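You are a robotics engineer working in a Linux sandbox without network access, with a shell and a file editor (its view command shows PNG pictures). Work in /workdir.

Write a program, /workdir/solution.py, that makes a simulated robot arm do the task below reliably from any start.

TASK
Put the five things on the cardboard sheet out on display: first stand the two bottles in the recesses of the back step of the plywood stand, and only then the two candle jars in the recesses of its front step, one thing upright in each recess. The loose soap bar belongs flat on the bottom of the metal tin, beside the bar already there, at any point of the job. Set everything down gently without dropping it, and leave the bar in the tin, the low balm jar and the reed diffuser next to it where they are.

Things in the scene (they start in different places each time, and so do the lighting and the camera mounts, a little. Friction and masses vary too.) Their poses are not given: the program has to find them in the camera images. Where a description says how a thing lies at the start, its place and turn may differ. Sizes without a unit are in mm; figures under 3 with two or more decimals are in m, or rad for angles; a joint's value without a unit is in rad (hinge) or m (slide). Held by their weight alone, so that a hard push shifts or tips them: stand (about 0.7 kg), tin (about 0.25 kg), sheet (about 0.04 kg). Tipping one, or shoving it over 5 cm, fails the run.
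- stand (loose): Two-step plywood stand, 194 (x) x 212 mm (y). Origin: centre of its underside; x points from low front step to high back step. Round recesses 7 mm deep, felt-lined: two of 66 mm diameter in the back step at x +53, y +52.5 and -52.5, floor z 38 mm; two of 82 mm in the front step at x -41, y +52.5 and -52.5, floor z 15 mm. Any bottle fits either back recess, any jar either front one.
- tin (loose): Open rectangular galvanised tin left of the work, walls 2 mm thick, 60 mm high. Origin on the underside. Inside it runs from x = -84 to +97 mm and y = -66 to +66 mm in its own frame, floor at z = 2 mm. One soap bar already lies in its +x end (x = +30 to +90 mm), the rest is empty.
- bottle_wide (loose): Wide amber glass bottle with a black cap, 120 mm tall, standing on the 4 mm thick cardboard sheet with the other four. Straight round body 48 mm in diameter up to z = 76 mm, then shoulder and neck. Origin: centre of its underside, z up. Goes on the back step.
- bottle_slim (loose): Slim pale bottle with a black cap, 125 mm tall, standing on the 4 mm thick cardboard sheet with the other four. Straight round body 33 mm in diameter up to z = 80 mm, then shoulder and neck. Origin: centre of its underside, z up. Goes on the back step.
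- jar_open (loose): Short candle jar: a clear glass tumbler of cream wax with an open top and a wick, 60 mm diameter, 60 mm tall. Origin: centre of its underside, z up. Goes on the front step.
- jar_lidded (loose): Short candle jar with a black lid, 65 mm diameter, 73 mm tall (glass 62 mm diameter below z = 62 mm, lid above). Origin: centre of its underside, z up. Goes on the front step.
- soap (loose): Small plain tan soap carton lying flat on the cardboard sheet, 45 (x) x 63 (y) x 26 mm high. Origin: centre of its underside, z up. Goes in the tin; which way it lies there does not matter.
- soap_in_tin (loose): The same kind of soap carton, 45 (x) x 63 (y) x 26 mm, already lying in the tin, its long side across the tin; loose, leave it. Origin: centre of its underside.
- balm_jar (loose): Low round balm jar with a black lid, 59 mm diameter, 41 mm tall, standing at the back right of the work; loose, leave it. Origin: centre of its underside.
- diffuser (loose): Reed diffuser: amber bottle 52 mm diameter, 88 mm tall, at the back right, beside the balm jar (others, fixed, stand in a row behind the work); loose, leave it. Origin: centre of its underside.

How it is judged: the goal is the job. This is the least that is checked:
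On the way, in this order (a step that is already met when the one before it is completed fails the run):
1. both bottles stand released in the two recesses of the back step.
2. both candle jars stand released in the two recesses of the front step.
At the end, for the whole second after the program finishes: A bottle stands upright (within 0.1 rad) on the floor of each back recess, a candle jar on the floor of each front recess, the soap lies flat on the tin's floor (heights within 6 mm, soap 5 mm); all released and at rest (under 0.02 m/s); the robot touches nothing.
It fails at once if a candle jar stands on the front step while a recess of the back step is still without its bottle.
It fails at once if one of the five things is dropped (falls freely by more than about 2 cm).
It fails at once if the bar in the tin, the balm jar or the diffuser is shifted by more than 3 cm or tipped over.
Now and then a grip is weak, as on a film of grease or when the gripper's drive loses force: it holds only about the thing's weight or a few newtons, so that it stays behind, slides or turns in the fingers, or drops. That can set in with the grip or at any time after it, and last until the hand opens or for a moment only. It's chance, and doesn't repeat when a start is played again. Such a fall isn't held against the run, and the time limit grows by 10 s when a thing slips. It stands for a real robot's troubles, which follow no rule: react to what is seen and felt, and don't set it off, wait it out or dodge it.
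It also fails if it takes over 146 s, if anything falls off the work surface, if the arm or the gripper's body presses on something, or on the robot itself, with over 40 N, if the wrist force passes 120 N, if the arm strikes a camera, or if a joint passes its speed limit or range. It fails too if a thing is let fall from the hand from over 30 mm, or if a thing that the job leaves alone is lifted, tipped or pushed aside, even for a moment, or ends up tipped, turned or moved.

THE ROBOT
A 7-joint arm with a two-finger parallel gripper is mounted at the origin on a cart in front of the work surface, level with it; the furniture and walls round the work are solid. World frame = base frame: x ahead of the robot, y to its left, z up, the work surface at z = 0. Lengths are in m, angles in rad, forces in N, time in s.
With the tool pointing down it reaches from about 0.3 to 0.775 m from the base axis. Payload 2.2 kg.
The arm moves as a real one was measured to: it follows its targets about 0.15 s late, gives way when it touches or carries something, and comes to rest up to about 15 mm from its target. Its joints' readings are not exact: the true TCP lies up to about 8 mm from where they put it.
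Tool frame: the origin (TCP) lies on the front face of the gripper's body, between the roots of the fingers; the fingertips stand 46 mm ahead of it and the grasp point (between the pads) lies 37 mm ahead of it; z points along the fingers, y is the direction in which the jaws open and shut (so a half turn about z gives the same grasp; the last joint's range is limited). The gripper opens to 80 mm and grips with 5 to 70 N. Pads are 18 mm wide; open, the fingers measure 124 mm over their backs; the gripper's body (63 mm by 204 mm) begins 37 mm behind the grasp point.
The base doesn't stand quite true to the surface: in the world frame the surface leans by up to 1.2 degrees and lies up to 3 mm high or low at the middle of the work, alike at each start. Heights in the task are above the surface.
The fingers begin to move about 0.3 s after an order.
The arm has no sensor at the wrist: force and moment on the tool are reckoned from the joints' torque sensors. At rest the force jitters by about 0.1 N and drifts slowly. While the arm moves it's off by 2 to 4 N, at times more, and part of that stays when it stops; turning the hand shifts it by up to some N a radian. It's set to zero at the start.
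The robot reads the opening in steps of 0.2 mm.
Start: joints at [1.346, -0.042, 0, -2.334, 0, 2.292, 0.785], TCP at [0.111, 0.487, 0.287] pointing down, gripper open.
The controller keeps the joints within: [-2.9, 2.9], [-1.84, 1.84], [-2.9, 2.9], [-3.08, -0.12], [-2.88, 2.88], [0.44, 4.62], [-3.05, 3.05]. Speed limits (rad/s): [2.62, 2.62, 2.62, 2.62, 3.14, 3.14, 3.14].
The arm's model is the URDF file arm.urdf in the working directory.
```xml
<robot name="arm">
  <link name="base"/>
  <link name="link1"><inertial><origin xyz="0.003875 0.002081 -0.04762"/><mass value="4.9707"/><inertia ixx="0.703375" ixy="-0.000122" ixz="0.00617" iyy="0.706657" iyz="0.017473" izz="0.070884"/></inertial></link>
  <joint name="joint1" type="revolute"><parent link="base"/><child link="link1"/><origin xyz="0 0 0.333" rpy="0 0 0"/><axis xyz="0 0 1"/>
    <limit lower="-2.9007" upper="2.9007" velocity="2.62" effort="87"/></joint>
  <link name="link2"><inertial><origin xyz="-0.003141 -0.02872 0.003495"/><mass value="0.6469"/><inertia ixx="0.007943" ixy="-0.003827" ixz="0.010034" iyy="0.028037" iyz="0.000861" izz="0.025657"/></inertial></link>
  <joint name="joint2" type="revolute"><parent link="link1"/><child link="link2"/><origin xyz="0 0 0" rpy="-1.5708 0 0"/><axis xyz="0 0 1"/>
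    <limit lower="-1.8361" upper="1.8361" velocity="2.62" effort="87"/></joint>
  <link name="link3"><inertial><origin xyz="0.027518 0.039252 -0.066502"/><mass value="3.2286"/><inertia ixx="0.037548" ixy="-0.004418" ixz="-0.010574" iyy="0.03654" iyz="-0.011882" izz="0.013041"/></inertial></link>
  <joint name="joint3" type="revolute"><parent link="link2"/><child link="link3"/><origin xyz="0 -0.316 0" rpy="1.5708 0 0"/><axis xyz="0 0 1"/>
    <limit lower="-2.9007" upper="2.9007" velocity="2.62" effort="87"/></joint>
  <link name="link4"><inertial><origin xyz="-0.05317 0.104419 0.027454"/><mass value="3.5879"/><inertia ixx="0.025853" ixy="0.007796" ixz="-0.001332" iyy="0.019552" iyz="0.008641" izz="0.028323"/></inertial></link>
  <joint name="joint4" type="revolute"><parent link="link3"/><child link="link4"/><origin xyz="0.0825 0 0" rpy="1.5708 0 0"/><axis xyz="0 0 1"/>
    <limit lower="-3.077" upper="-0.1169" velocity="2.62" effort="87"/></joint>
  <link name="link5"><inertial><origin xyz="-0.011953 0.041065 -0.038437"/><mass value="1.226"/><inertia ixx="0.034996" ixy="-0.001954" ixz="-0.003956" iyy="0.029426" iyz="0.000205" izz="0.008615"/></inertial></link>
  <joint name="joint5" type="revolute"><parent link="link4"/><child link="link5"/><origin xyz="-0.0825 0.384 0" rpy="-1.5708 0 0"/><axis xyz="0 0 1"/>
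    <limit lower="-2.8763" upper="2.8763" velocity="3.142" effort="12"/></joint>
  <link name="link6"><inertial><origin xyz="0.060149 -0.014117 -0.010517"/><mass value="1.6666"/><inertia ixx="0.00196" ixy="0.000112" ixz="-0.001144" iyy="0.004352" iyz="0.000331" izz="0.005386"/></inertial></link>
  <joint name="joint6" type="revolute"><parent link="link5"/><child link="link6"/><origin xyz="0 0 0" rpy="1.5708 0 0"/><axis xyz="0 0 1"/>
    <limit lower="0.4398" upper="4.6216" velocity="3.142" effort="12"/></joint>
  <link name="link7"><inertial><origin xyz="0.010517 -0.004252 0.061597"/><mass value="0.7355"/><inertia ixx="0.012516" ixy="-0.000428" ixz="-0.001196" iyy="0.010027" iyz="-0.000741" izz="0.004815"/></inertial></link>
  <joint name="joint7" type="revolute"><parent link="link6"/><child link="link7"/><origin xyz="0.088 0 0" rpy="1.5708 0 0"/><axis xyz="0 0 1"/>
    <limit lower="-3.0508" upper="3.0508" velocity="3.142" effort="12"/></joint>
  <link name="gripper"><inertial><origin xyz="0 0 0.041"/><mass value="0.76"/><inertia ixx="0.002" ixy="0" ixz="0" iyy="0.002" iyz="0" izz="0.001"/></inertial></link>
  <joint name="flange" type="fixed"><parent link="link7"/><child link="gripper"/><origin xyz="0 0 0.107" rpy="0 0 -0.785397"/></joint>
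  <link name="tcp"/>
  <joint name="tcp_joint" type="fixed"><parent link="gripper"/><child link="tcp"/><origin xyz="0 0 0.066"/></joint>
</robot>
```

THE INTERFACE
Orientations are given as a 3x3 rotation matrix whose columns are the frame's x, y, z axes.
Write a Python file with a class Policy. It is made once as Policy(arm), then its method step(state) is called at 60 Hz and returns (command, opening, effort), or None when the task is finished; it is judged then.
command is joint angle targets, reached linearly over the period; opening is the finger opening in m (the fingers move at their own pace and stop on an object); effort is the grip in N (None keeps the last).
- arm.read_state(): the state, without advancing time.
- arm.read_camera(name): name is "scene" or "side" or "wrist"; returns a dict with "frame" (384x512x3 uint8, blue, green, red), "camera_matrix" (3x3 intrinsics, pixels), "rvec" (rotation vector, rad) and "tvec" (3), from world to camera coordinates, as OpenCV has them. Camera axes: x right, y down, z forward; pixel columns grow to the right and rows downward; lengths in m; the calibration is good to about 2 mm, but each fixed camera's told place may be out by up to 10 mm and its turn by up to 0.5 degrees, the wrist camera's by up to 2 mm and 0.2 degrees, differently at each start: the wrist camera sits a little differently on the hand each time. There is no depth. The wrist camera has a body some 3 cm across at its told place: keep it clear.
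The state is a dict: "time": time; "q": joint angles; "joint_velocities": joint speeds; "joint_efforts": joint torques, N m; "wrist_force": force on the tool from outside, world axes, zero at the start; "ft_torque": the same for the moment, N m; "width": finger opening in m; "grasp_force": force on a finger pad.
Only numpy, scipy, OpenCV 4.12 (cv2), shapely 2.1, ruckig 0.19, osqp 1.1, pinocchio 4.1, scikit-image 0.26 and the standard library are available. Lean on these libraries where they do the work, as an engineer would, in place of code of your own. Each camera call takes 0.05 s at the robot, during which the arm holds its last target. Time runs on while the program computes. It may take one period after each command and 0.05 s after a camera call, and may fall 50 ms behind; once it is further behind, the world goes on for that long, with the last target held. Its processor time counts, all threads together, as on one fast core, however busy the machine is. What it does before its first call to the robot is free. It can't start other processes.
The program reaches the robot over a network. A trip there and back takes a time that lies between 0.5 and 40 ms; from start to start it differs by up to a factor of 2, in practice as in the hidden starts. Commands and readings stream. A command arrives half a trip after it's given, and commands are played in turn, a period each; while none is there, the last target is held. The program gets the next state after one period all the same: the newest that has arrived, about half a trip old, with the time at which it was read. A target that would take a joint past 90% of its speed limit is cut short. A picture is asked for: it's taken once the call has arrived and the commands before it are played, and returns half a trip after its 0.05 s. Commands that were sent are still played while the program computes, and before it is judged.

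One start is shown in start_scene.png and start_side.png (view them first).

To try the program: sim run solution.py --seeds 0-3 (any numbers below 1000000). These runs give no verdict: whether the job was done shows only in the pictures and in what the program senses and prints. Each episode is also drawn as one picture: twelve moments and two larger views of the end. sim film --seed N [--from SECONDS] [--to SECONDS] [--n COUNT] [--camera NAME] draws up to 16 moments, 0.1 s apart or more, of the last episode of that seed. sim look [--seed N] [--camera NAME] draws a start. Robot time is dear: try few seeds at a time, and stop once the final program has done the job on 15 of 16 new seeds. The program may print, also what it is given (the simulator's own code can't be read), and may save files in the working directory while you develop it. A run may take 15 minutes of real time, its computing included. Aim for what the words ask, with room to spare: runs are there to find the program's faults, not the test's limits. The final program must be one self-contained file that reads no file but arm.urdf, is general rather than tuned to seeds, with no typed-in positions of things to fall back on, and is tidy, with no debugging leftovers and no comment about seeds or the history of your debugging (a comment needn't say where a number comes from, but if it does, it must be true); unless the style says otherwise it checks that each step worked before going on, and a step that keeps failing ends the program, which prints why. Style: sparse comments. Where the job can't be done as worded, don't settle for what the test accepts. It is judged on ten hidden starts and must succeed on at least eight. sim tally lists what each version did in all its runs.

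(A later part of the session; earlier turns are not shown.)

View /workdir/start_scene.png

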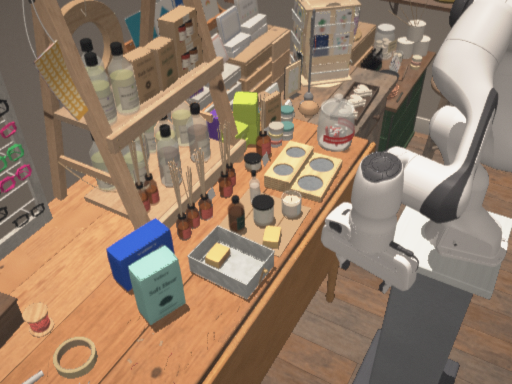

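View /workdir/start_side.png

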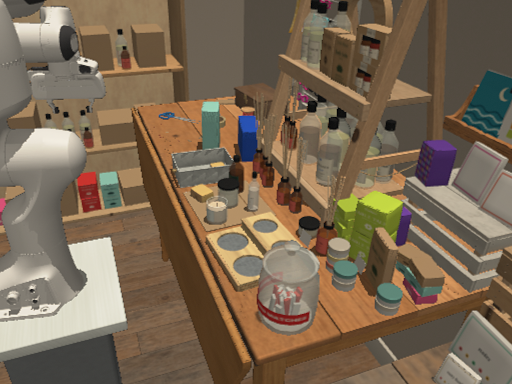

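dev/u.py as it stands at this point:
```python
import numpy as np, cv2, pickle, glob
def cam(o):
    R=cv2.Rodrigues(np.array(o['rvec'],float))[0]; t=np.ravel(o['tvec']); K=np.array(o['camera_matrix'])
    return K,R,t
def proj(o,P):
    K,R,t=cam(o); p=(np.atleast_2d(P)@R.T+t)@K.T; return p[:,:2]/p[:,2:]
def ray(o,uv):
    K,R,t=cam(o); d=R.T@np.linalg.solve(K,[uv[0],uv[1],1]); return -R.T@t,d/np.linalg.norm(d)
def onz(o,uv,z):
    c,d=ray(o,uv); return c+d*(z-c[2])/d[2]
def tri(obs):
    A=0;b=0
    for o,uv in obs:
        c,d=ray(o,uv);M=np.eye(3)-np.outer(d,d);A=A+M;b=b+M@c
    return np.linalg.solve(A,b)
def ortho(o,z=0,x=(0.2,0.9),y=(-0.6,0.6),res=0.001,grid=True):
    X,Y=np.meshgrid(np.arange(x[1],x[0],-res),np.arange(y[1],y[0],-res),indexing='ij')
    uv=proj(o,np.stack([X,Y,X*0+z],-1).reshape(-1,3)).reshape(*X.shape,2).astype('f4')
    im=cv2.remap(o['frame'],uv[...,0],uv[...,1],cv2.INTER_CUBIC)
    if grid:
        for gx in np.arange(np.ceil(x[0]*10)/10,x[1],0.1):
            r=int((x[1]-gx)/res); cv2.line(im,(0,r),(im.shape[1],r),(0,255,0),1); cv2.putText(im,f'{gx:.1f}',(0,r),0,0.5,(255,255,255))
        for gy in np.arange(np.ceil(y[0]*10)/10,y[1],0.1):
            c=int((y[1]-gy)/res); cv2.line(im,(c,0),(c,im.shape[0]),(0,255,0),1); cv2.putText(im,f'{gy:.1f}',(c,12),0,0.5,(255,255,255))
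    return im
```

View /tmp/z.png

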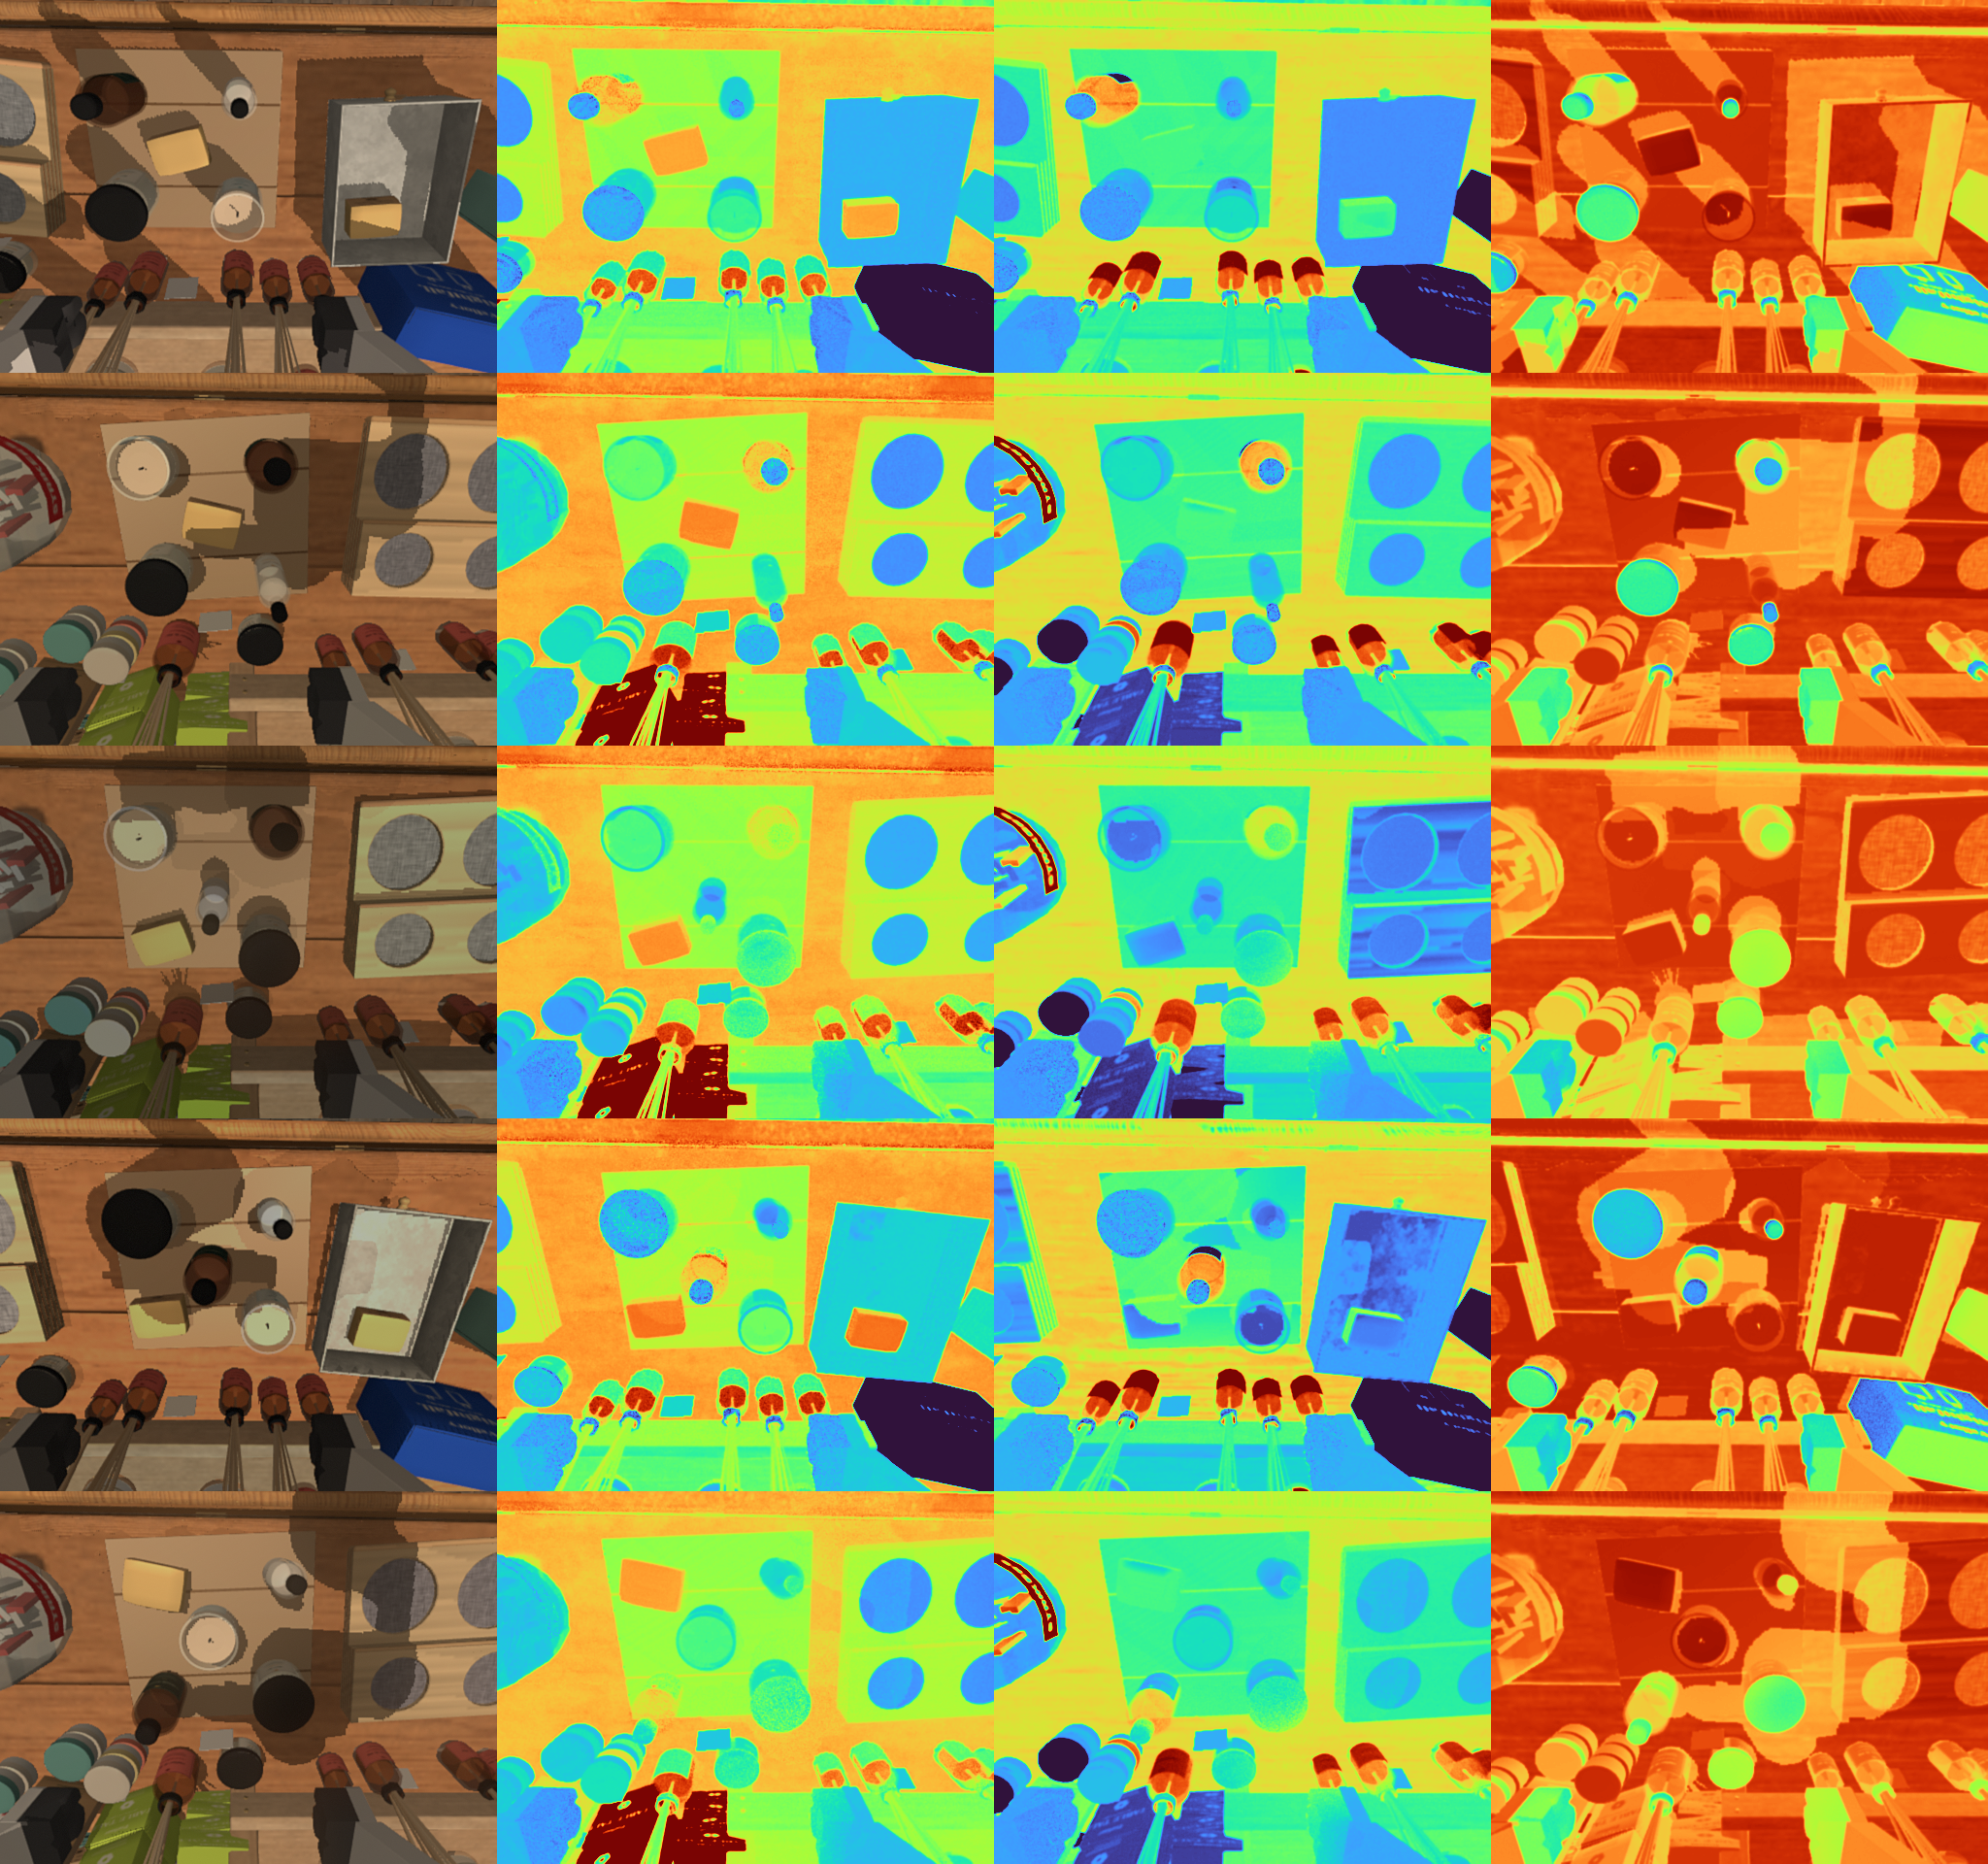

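```bash
cd /workdir; cat > dev/vision.py <<'E'
from dataclasses import dataclass
import cv2
import numpy as np
import pinocchio as pin
from scipy.spatial.transform import Rotation
from skimage.feature import peak_local_max

# Image channels: log(green / blue), which shadows leave alone, and log(red).
YELLOW, LIGHT = 0, 1


class View:
    def __init__(self, shot, opening):
        self.matrix = np.asarray(shot["camera_matrix"], float)
        self.rotation = cv2.Rodrigues(np.asarray(shot["rvec"], float))[0]
        self.centre = -self.rotation.T @ np.ravel(shot["tvec"])
        blue, green, red = cv2.split(np.log(cv2.GaussianBlur(shot["frame"].astype("f4"), (0, 0), 0.7) + 4))
        self.channels = [green - blue, red]
        for channel in self.channels:
            channel[300:, :int(212 - 1480 * opening)] = np.nan
            channel[300:, int(198 + 1480 * opening):] = np.nan

    def project(self, points):
        p = (points - self.centre) @ (self.matrix @ self.rotation).T
        return p[..., :2] / np.maximum(p[..., 2:], 1e-3)

    def sample(self, channel, pixels):
        return cv2.remap(self.channels[channel], pixels.astype("f4"), None, cv2.INTER_LINEAR, borderValue=np.nan)


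@dataclass
class Outline:
    """A convex part whose silhouette shows in a channel, rising outward by about `step`."""
    points: np.ndarray
    channel: int
    step: float
    weight: float = 1.0
    sunk: float = 0.0
    thin: bool = False


def rings(*profile, at=(0, 0)):
    angle = np.linspace(0, 2 * np.pi, 32, endpoint=False)
    return np.vstack([np.c_[at[0] + r * np.cos(angle), at[1] + r * np.sin(angle), np.full(32, z)] for r, z in profile])


def corners(xs, ys, zs):
    return np.array([(x, y, z) for x in xs for y in ys for z in zs])


def silhouette(outline, pose, view):
    points = pose.translation + outline.points @ pose.rotation.T
    if outline.sunk:
        hidden = ((points - points.mean(0)) * (view.centre - points))[:, :2].sum(1) > 0
        points[hidden, 2] += outline.sunk
    pixels = view.project(points)
    order = cv2.convexHull(pixels.astype("f4"), returnPoints=False)[:, 0]
    order = np.r_[order, order[0]]
    sides = np.diff(pixels[order], axis=0)
    lengths = np.linalg.norm(sides, axis=1)
    run = np.r_[0, np.cumsum(lengths)]
    stations = (np.arange(48) + 0.5) * run[-1] / 48
    side = np.searchsorted(run, stations) - 1
    share = ((stations - run[side]) / lengths[side])[:, None]
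    points = points[order[side]] * (1 - share) + points[order[side + 1]] * share
    return points, (sides[side] / lengths[side, None])[:, ::-1] * [1, -1]


def find_edges(outline, pose, view, reach):
    """Silhouette points, their image normals, and the offset and strength of the edge near each."""
    points, normals = silhouette(outline, pose, view)
    steps = np.arange(-reach - 3, reach + 4)
    profile = view.sample(outline.channel, view.project(points)[:, None] + steps[:, None] * normals[:, None])
    seen = np.isfinite(profile).all(1)
    points, normals, profile = points[seen], normals[seen], profile[seen] / outline.step
    if outline.thin:
        rise = (profile[:, 4:] + profile[:, :-4]) / 2 - profile[:, 2:-2]
    else:
        rise = profile[:, 3:-1] - profile[:, 1:-3]
    steps = steps[2:-2]
    merit = np.sqrt(np.maximum(rise, 0)) * np.exp(-0.5 * (steps / (reach + 0.5)) ** 2)
    merit[:, 1:-1] *= (rise[:, 1:-1] >= rise[:, 2:]) & (rise[:, 1:-1] >= rise[:, :-2])
    best = merit[:, 1:-1].argmax(1) + 1
    row = np.arange(len(best))
    before, peak, after = rise[row, best - 1], rise[row, best], rise[row, best + 1]
    offset = steps[best] + np.clip(0.5 * (after - before) / np.maximum(2 * peak - before - after, 1e-6), -0.5, 0.5)
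    return points, normals, offset, np.clip(peak, 0, 1) * (merit[row, best] > 0)


def fit(outlines, start, views, spread, reaches=(7, 5, 3, 2, 2)):
    """Fits a pose to the edges; `spread` says how far it may shift and turn. Returns it with its support (0 to 1)."""
    pose, moved, support = start.copy(), np.zeros(6), 0.0
    stiffness = 1 / np.maximum(spread, 1e-6) ** 2
    for reach in reaches:
        normal_matrix, gradient, found, sought = np.diag(stiffness), -stiffness * moved, 0.0, 0.0
        for view in views:
            for outline in outlines:
                points, normals, offset, strength = find_edges(outline, pose, view, reach)
                shift = np.stack([((view.project(points + 1e-4 * axis) - view.project(points)) * normals).sum(1) / 1e-4
                                  for axis in np.eye(3)], 1)
                jac = np.c_[shift, np.cross(points - pose.translation, shift)]
                weight = outline.weight * strength / (1 + (offset / (0.4 * reach)) ** 2)
                normal_matrix += 0.2 * (jac.T * weight) @ jac
                gradient += 0.2 * (jac.T * weight) @ offset
                found += outline.weight * (strength * np.exp(-0.5 * (offset / 1.3) ** 2)).sum()
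                sought += outline.weight * len(offset)
        change = np.linalg.solve(normal_matrix, gradient)
        moved += change
        pose = pin.SE3(pin.exp3(change[3:]) @ pose.rotation, pose.translation + change[:3])
        support = found / max(sought, 36 * sum(o.weight for o in outlines))
    return pose, support


def placed(position, yaw=0.0, pitch=0.0):
    return pin.SE3(pin.rpy.rpyToMatrix(0, pitch, yaw), np.array(position, float))


CELL = 0.002
GRID = np.stack(np.meshgrid(np.arange(0.34, 0.68, CELL), np.arange(-0.22, 0.58, CELL), indexing="ij"), -1)


def spots(views, channel, step, radius, height, count):
    """Table positions where a disc of this radius and height best matches the edges in the views."""
    kernel = np.zeros((2, *[2 * int(radius / CELL) + 5] * 2), "f4")
    offset = (np.indices(kernel.shape[1:]) - kernel.shape[1] // 2) * CELL
    distance = np.linalg.norm(offset, axis=0) + 1e-9
    band = np.exp(-0.5 * ((distance - radius) / CELL) ** 2)
    kernel[:] = offset / distance * band / band.sum()
    total = weight = 0
    for view in views:
        plan = view.sample(channel, view.project(np.dstack([GRID, np.full(GRID.shape[:2], height)])))
        slope = np.stack(np.gradient(cv2.GaussianBlur(plan, (5, 5), 0.8))) / step
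        seen = np.isfinite(slope).all(0)
        slope = np.nan_to_num(slope / np.sqrt((slope**2).sum(0) + 0.2**2))
        total = total + cv2.filter2D(slope[0], -1, kernel[0]) + cv2.filter2D(slope[1], -1, kernel[1])
        weight = weight + cv2.filter2D(seen.astype("f4"), -1, band / band.sum())
    peaks = peak_local_max(total / (weight + 0.5), min_distance=5, num_peaks=count, exclude_border=False)
    return [GRID[i, j] for i, j in peaks]
E
cat > dev/t1.py <<'E'
import sys; sys.path.insert(0,'dev')
from vision import *
import pickle,glob,time
np.set_printoptions(linewidth=200,suppress=True,precision=4)
REC=[(.053,.0525,.033,.038),(.053,-.0525,.033,.038),(-.041,.0525,.041,.015),(-.041,-.0525,.041,.015)]
M=dict(
 wide=([Outline(rings((.0115,.103),(.0115,.12)),LIGHT,.4),Outline(rings((.024,.002),(.024,.076),(.012,.095)),LIGHT,.4,.3)],(LIGHT,.5,.012,.116)),
 slim=([Outline(rings((.008,.107),(.008,.125)),LIGHT,.4),Outline(rings((.0165,.002),(.0165,.08),(.009,.098)),YELLOW,.05,.3)],(LIGHT,.5,.009,.121)),
 lid=([Outline(rings((.0325,.062),(.0325,.073)),LIGHT,.4)],(LIGHT,.5,.033,.073)),
 open=([Outline(rings((.029,.06)),YELLOW,.04,thin=True),Outline(rings((.03,.002),(.03,.06)),YELLOW,.05,.5)],(YELLOW,.1,.031,.062)),
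 soap=([Outline(corners((-.0225,.0225),(-.0315,.0315),(0,.026)),YELLOW,-.1)],(YELLOW,-.15,.028,.022)),
 stand=([Outline(rings((r,z),at=(x,y)),YELLOW,.15,sunk=.007) for x,y,r,z in REC],(YELLOW,.2,.041,.018)),
 tin=([Outline(corners((-.086,.099),(-.068,.068),(0,.06)),YELLOW,.15)],(YELLOW,.2,.08,.05)))
def draw(im,v,ol,pose,s=2,col=(0,255,0)):
    for o in ol:
        for p in v.project(silhouette(o,pose,v)[0]): cv2.circle(im,tuple(int(x) for x in np.clip((p+.5)*s,-99,9999)),1,col,-1)
if __name__=='__main__':
  rows=[]
  for f in sorted(glob.glob('data/c2*')):
    sh,log=pickle.load(open(f,'rb')); V=[View(o,.08) for o in sh]; ims=[cv2.resize(o['frame'],None,fx=2,fy=2) for o in sh]
    print()
    for n,(ol,sp) in M.items():
        t=time.time(); res=[]
        for xy in spots(V[:4],*sp,5):
            for yaw in ([0,.6,-.6,1.57] if n=='soap' else [0]):
              for off in ([(.041,.0525),(.041,-.0525)] if n=='stand' else [(0,0)]):
                big=n in('stand','tin')
                res.append(fit(ol,placed([*(xy+off),0 if big else .004],yaw),V[:4],np.array([.02,.02,.004,0,0,.5 if n in('soap','tin','stand') else 0]),(15,10,7,5,3,2,2) if big else (7,5,3,2,2)))
        res.sort(key=lambda r:-r[1]); p,s=res[0]
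        o=[r for r in res if np.linalg.norm(r[0].translation-p.translation)>.02]
        p2,s2=fit(ol,p,V[4:],np.array([.02,.02,.01,0,0,.5 if n in('soap','tin','stand') else 0]))
        print(n,p.translation,round(pin.rpy.matrixToRpy(p.rotation)[2],3),round(s,2),'next',[(r[0].translation[:2].round(2),round(r[1],2)) for r in o[:1]],'close',((p2.translation-p.translation)*1000).round(1),round(s2,2),round(time.time()-t,2))
        for v,im in zip(V,ims): draw(im,v,ol,p)
    rows.append(ims)
  cv2.imwrite('/tmp/z.png',np.vstack([np.hstack([rows[0][1],rows[0][7]]),np.hstack([rows[2][2],rows[2][5]])]))
E
python3 dev/t1.py
```

View /tmp/z.png

```text

wide [0.4472 0.1525 0.0002] -0.0 0.38 next [(array([0.65, 0.38]), np.float64(0.24))] close [-1.9 -0.9  3.2] 0.41 0.13
slim [0.4464 0.2786 0.0021] 0.0 0.43 next [(array([0.65, 0.11]), np.float64(0.35))] close [-1.   0.2  1.7] 0.45 0.13
lid [0.5671 0.1455 0.0015] 0.0 0.7 next [(array([0.67, 0.47]), np.float64(0.33))] close [-2.6  0.8  4.7] 0.56 0.09
open [0.5758 0.2752 0.0033] -0.0 0.7 next [(array([ 0.54, -0.1 ]), np.float64(0.49))] close [-1.6  0.4  1.4] 0.81 0.13
soap [0.5983 0.4453 0.0007] 0.091 0.66 next [(array([0.51, 0.21]), np.float64(0.54))] close [ 5.   5.8 -7.1] 0.61 0.21
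stand [ 0.5017 -0.0478  0.0028] -0.109 0.77 next [(array([ 0.49, -0.15]), np.float64(0.54))] close [-1.   0.4  1.9] 0.78 0.54
tin [0.5365 0.4506 0.0016] 0.039 0.57 next [(array([0.47, 0.45]), np.float64(0.37))] close [ 0.1  1.2 -3.8] 0.76 0.16

wide [ 0.4406  0.0119 -0.0021] -0.0 0.47 next [(array([0.66, 0.11]), np.float64(0.25))] close [ 1.7 -0.7 -8.5] 0.5 0.15
slim [0.5691 0.0164 0.0017] 0.0 0.41 next [(array([0.44, 0.01]), np.float64(0.4))] close [-2.   0.7  4.1] 0.32 0.15
lid [ 0.5684 -0.1098  0.0038] 0.0 0.76 next [(array([0.64, 0.02]), np.float64(0.25))] close [-1.6  2.1  2.5] 0.62 0.11
open [ 0.4452 -0.117   0.0054] 0.0 0.82 next [(array([ 0.57, -0.11]), np.float64(0.57))] close [-1.1  1.7  2.6] 0.71 0.16
soap [ 0.5119 -0.0532  0.0037] -0.216 0.73 next [(array([0.55, 0.45]), np.float64(0.72))] close [-0.4  1.1  0.5] 0.73 0.21
stand [ 0.4962  0.221  -0.0019] -0.028 0.74 next [(array([0.49, 0.12]), np.float64(0.43))] close [-1.6  0.8  1.9] 0.71 0.5
tin [0.4851 0.4385 0.0004] -0.029 0.55 next [(array([0.44, 0.44]), np.float64(0.44))] close [-0.8  0.8 -2.7] 0.61 0.18

wide [0.4348 0.017  0.0006] 0.0 0.51 next [(array([ 0.51, -0.05]), np.float64(0.26))] close [ 1.6 -0.8 -9.2] 0.65 0.16
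slim [ 0.5074 -0.0441  0.0032] 0.0 0.52 next [(array([0.65, 0.11]), np.float64(0.41))] close [1.  0.4 0.3] 0.46 0.14
lid [0.5652 0.0112 0.0048] 0.0 0.83 next [(array([ 0.63, -0.22]), np.float64(0.33))] close [-0.9  1.1  1.6] 0.7 0.1
open [ 0.4428 -0.119   0.0061] 0.0 0.93 next [(array([0.57, 0.01]), np.float64(0.39))] close [-0.7  1.2  2. ] 0.92 0.12
soap [ 0.5673 -0.1142  0.0045] 0.258 0.59 next [(array([0.58, 0.46]), np.float64(0.46))] close [-1.2  1.7  3.9] 0.54 0.16
stand [ 0.5003  0.2179 -0.0002] 0.047 0.72 next [(array([0.51, 0.11]), np.float64(0.44))] close [-1.5  0.5  2.2] 0.71 0.4
tin [0.5111 0.4519 0.0033] -0.162 0.67 next [(array([0.47, 0.46]), np.float64(0.39))] close [ 1.2  0.6 -3.4] 0.63 0.12

wide [0.5043 0.2468 0.0026] 0.0 0.38 next [(array([0.65, 0.38]), np.float64(0.24))] close [-0.2  0.3  0.3] 0.28 0.12
slim [0.4486 0.3142 0.002 ] 0.0 0.41 next [(array([0.5 , 0.25]), np.float64(0.4))] close [-1.  -0.2  0.7] 0.43 0.11
lid [0.4532 0.1812 0.0009] -0.0 0.58 next [(array([ 0.54, -0.1 ]), np.float64(0.34))] close [-2.   0.9  1.1] 0.61 0.08
open [0.5666 0.3096 0.0042] -0.0 0.75 next [(array([ 0.55, -0.11]), np.float64(0.48))] close [-0.9  0.6  0.7] 0.9 0.11
soap [0.5888 0.4518 0.0043] -0.133 0.6 next [(array([0.57, 0.18]), np.float64(0.56))] close [ 3.7  3.5 -5.8] 0.63 0.16
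stand [ 0.4984 -0.0603  0.0039] 0.042 0.74 next [(array([ 0.5 , -0.17]), np.float64(0.5))] close [-1.1  0.8  2.2] 0.76 0.4
tin [0.4709 0.4556 0.0014] -0.086 0.36 next [(array([0.49, 0.26]), np.float64(0.36))] close [ 2.3  1.3 -3.6] 0.47 0.12

wide [ 0.5721 -0.1083  0.0045] -0.0 0.37 next [(array([0.65, 0.38]), np.float64(0.23))] close [  8.2  -2.7 -13.6] 0.66 0.11
slim [0.4361 0.0268 0.0005] -0.0 0.49 next [(array([ 0.57, -0.11]), np.float64(0.43))] close [  1.6   0.  -10.4] 0.59 0.11
lid [0.5654 0.0266 0.0046] 0.0 0.78 next [(array([0.53, 0.28]), np.float64(0.25))] close [-1.4  1.1  1.6] 0.66 0.08
open [ 0.4987 -0.0513  0.0066] -0.0 0.82 next [(array([0.55, 0.16]), np.float64(0.41))] close [-1.1  1.5  3. ] 0.84 0.11
soap [ 0.4483 -0.113   0.003 ] -0.18 0.77 next [(array([0.59, 0.45]), np.float64(0.68))] close [-1.8  1.5  3.6] 0.68 0.16
stand [ 0.4975  0.2119 -0.0004] 0.064 0.72 next [(array([0.5 , 0.11]), np.float64(0.45))] close [-1.6  0.8  1.8] 0.68 0.41
tin [0.5256 0.4478 0.0014] 0.033 0.63 next [(array([0.57, 0.45]), np.float64(0.37))] close [-0.9  1.8 -4.2] 0.79 0.12
```

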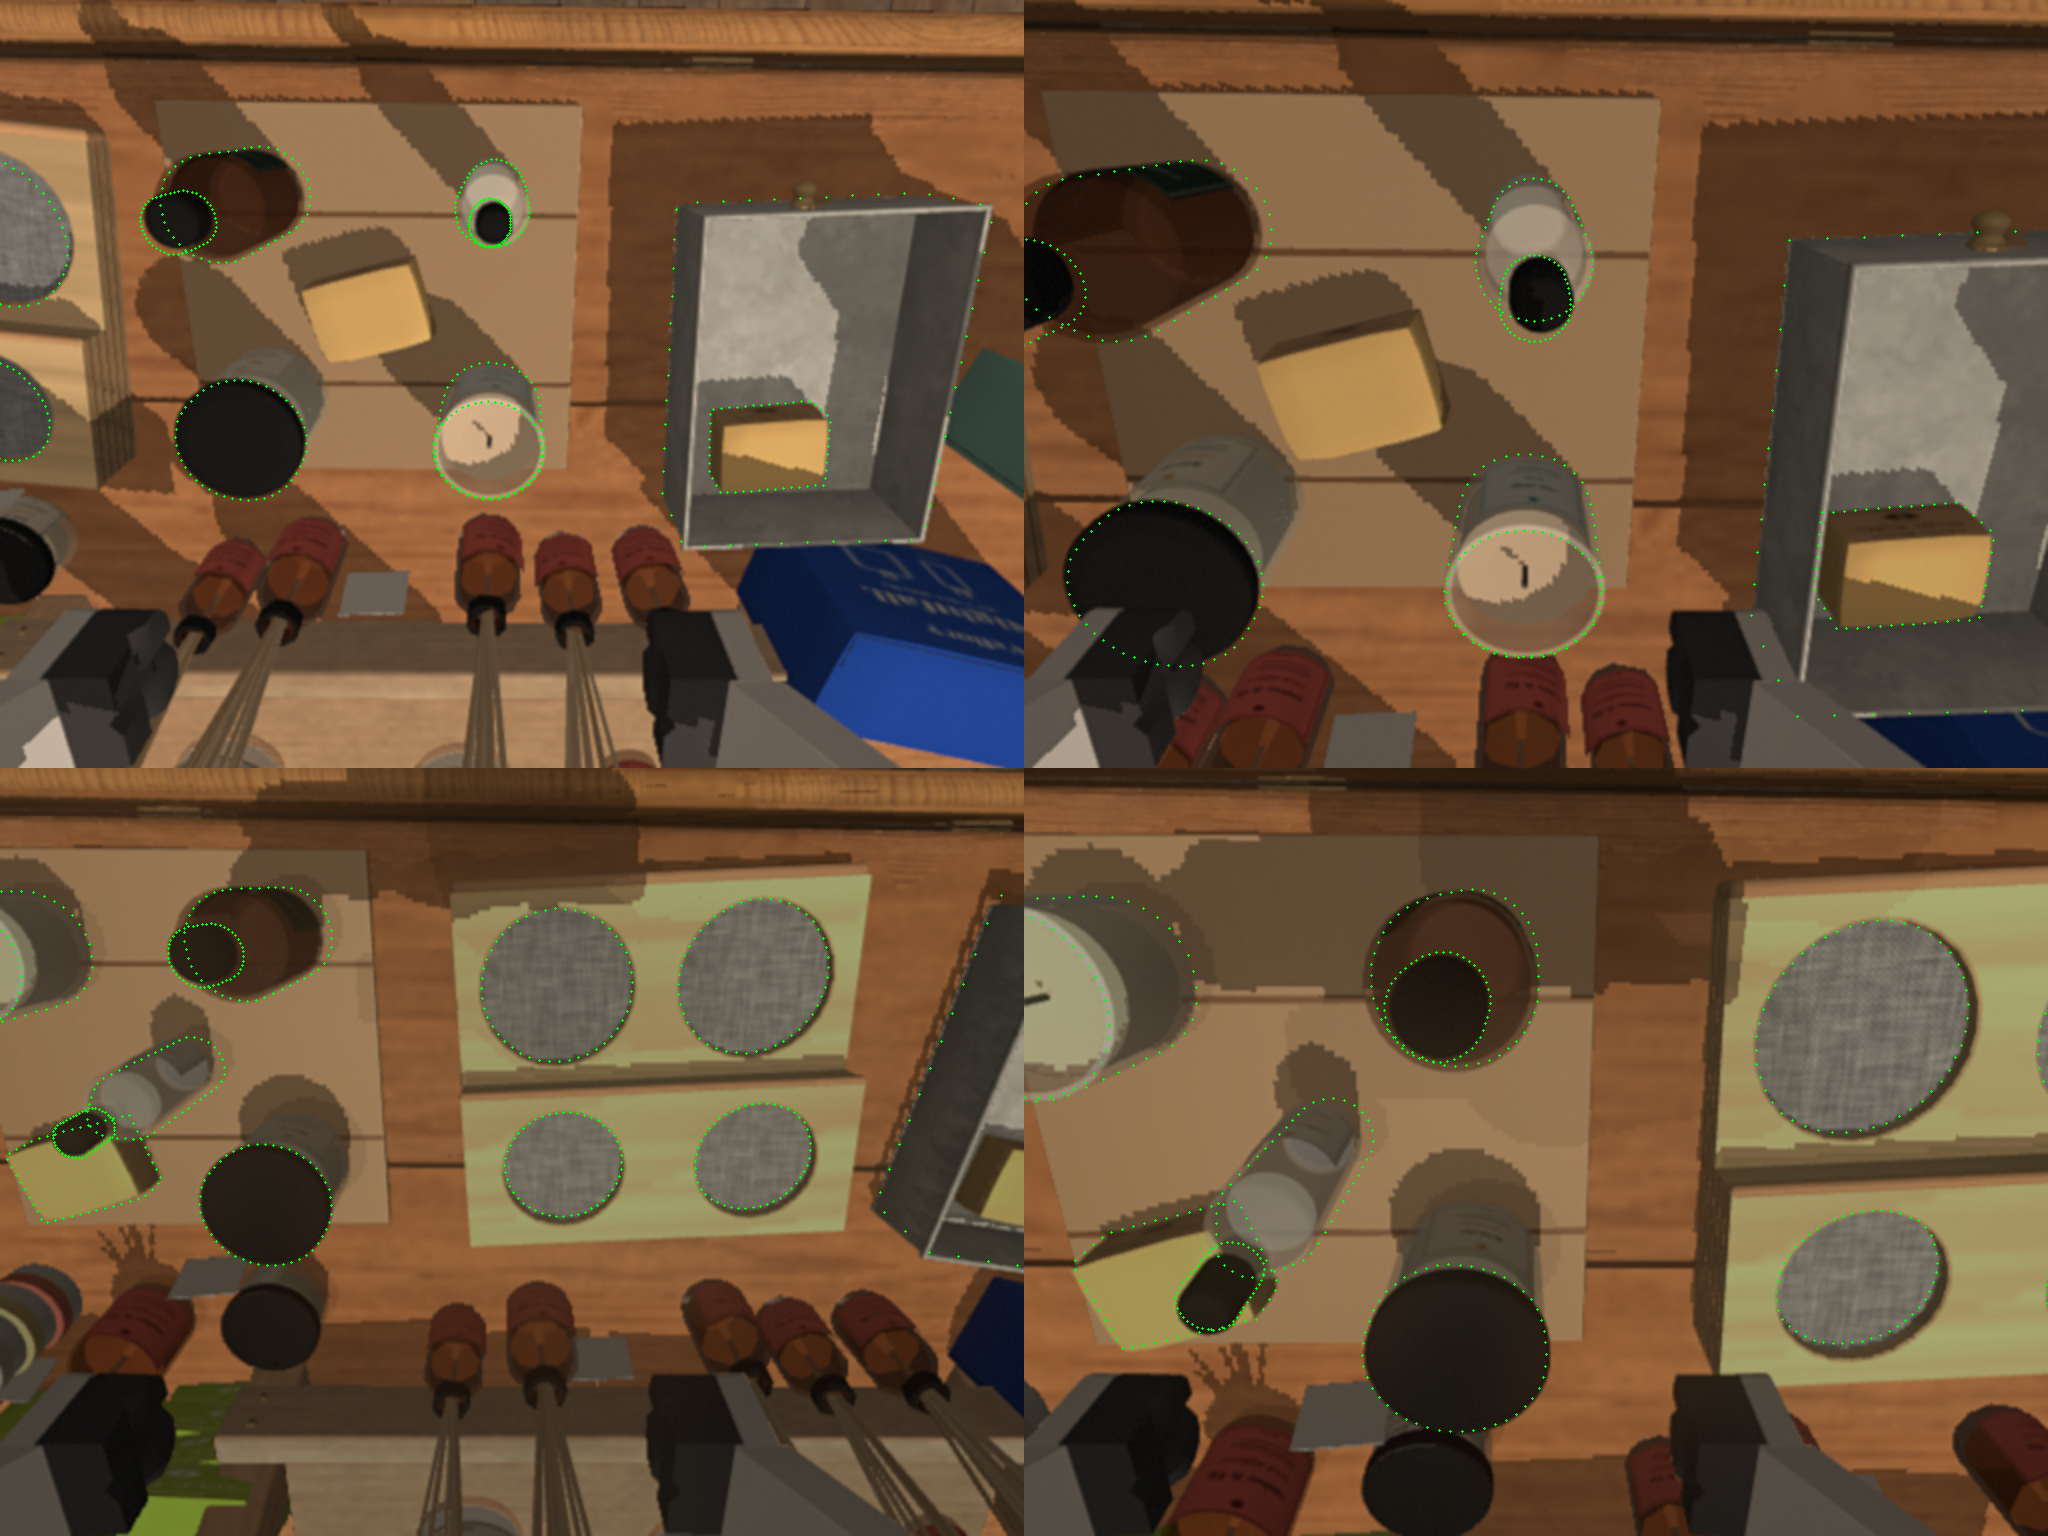

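```bash
cd /workdir; python3 - <<'E'
s=open('dev/vision.py').read()
old=s[s.index("        blue, green, red ="):s.index("        for channel in self.channels")]
s=s.replace(old,'''        blue, green, red = cv2.split(cv2.GaussianBlur(np.log(shot["frame"].astype("f4") + 8), (0, 0), 0.7))
        self.channels = [green - blue, red]
''')
open('dev/vision.py','w').write(s)
E
cat > dev/t2.py <<'E'
import sys; sys.path.insert(0,'dev')
from t1 import *
from scipy.optimize import minimize
D=[];crops={'wide':[],'slim':[]}
for f in sorted(glob.glob('data/c2*')):
    sh,log=pickle.load(open(f,'rb')); V=[View(o,.08) for o in sh]; P={}
    for n in ('wide','slim','lid','open'):
        ol,sp=M[n]
        P[n]=max([fit(ol,placed([*xy,.004]),V[:4],np.array([.02,.02,.004,0,0,0])) for xy in spots(V[:4],*sp,5)],key=lambda r:r[1])[0]
    for n in crops:
      for v,o in zip(V,sh):
        u=v.project(P[n].translation+[0,0,.085]); d=v.centre-P[n].translation
        if 50<u[0]<462 and 50<u[1]<300 and np.hypot(*d[:2])>.13: crops[n].append(cv2.resize(cv2.getRectSubPix(((o['frame']/255)**.6*255).astype('u1'),(100,100),tuple(u)),None,fx=4,fy=4,interpolation=cv2.INTER_CUBIC))
    D.append((V,P))
cv2.imwrite('/tmp/z.png',np.vstack([np.hstack(crops[n][:4]) for n in crops]))
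def opt(n,make,x0):
    def c(x):
        return -np.mean([fit(make(x/1000),P[n],V,np.array([.02,.02,.01,0,0,0]),(4,2,2))[1] for V,P in D])
    x0=np.array(x0,float)
    r=minimize(c,x0,method='Nelder-Mead',options=dict(initial_simplex=np.vstack([x0,x0-np.eye(len(x0))*1.]),maxfev=90))
    print(n,r.x.round(1),r.fun,[fit(make(r.x/1000),P[n],V,np.array([.02,.02,.01,0,0,0]),(4,2,2))[0].translation.round(4).tolist() for V,P in D])
opt('wide',lambda x:[Outline(rings((x[0],x[1]),(x[0],.12)),LIGHT,.4)],[11,104])
opt('slim',lambda x:[Outline(rings((x[0],x[1]),(x[0],.125)),LIGHT,.4)],[7.5,108])
opt('wide',lambda x:[Outline(rings((x[0],x[1]),(x[0],.076),(.012,x[2])),LIGHT,.4)],[24,3,95])
opt('slim',lambda x:[Outline(rings((x[0],x[1]),(x[0],.08),(.008,x[2])),YELLOW,.05)],[16.5,3,98])
opt('lid',lambda x:[Outline(rings((x[0],x[1]),(x[0],.073)),LIGHT,.4)],[32.5,62])
opt('open',lambda x:[Outline(rings((x[0],.06)),YELLOW,.04,thin=True)],[29])
E
python3 dev/t2.py
python3 -c "
import sys; sys.path.insert(0,'dev')
from u import *
f=sorted(glob.glob('data/c2*'))[1]
sh,log=pickle.load(open(f,'rb'))
cv2.imwrite('/tmp/a.png',np.vstack([np.hstack([cv2.resize(sh[i]['frame'],None,fx=2,fy=2) for i in r]) for r in ((0,1),(2,3))]))
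def mos(z):
  ims=[ortho(sh[i],z,(.35,.8),y) for i,y in ((0,(.35,.75)),(1,(.2,.35)),(2,(.05,.2)),(3,(-.35,.05)))]
  return np.hstack(ims)
cv2.imwrite('/tmp/b.png',np.vstack([mos(z) for z in (0,.075,.146)]))
"
```

View /tmp/z.png

View /tmp/b.png

```text
wide [ 10.6 107.2] -0.7814912683299887 [[0.4472, 0.153, -0.0001], [0.44, 0.0127, 0.0011], [0.4342, 0.0176, 0.0025], [0.5035, 0.2484, 0.0014], [0.5699, -0.1051, 0.0076]]
slim [  7.2 110.9] -0.7559509638223338 [[0.4462, 0.28, -0.0007], [0.5676, 0.0184, 0.0047], [0.5066, -0.043, 0.0063], [0.4482, 0.3156, -0.0003], [0.4352, 0.0274, 0.0023]]
wide [23.4 13.  84.7] -0.5261685580488253 [[0.4475, 0.1515, -0.0006], [0.4411, 0.0107, -0.0025], [0.4346, 0.0158, -0.0005], [0.5048, 0.2461, 0.0023], [0.5694, -0.1068, 0.0111]]
slim [16.5  5.1 96.7] -0.5497655996904414 [[0.4459, 0.279, 0.0028], [0.5676, 0.016, 0.0058], [0.5078, -0.0444, 0.0052], [0.4481, 0.3147, 0.0029], [0.4357, 0.0256, 0.0056]]
lid [32.1 64.5] -0.8017242053609375 [[0.5655, 0.1461, 0.0034], [0.5654, -0.1071, 0.0078], [0.5637, 0.0122, 0.0066], [0.4529, 0.1817, 0.0014], [0.5636, 0.0276, 0.0065]]
open [29.] -0.7448008764449523 [[0.5749, 0.2756, 0.0038], [0.566, -0.1078, 0.0093], [0.4423, -0.1181, 0.0073], [0.5658, 0.31, 0.0047], [0.4977, -0.05, 0.0087]]
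```

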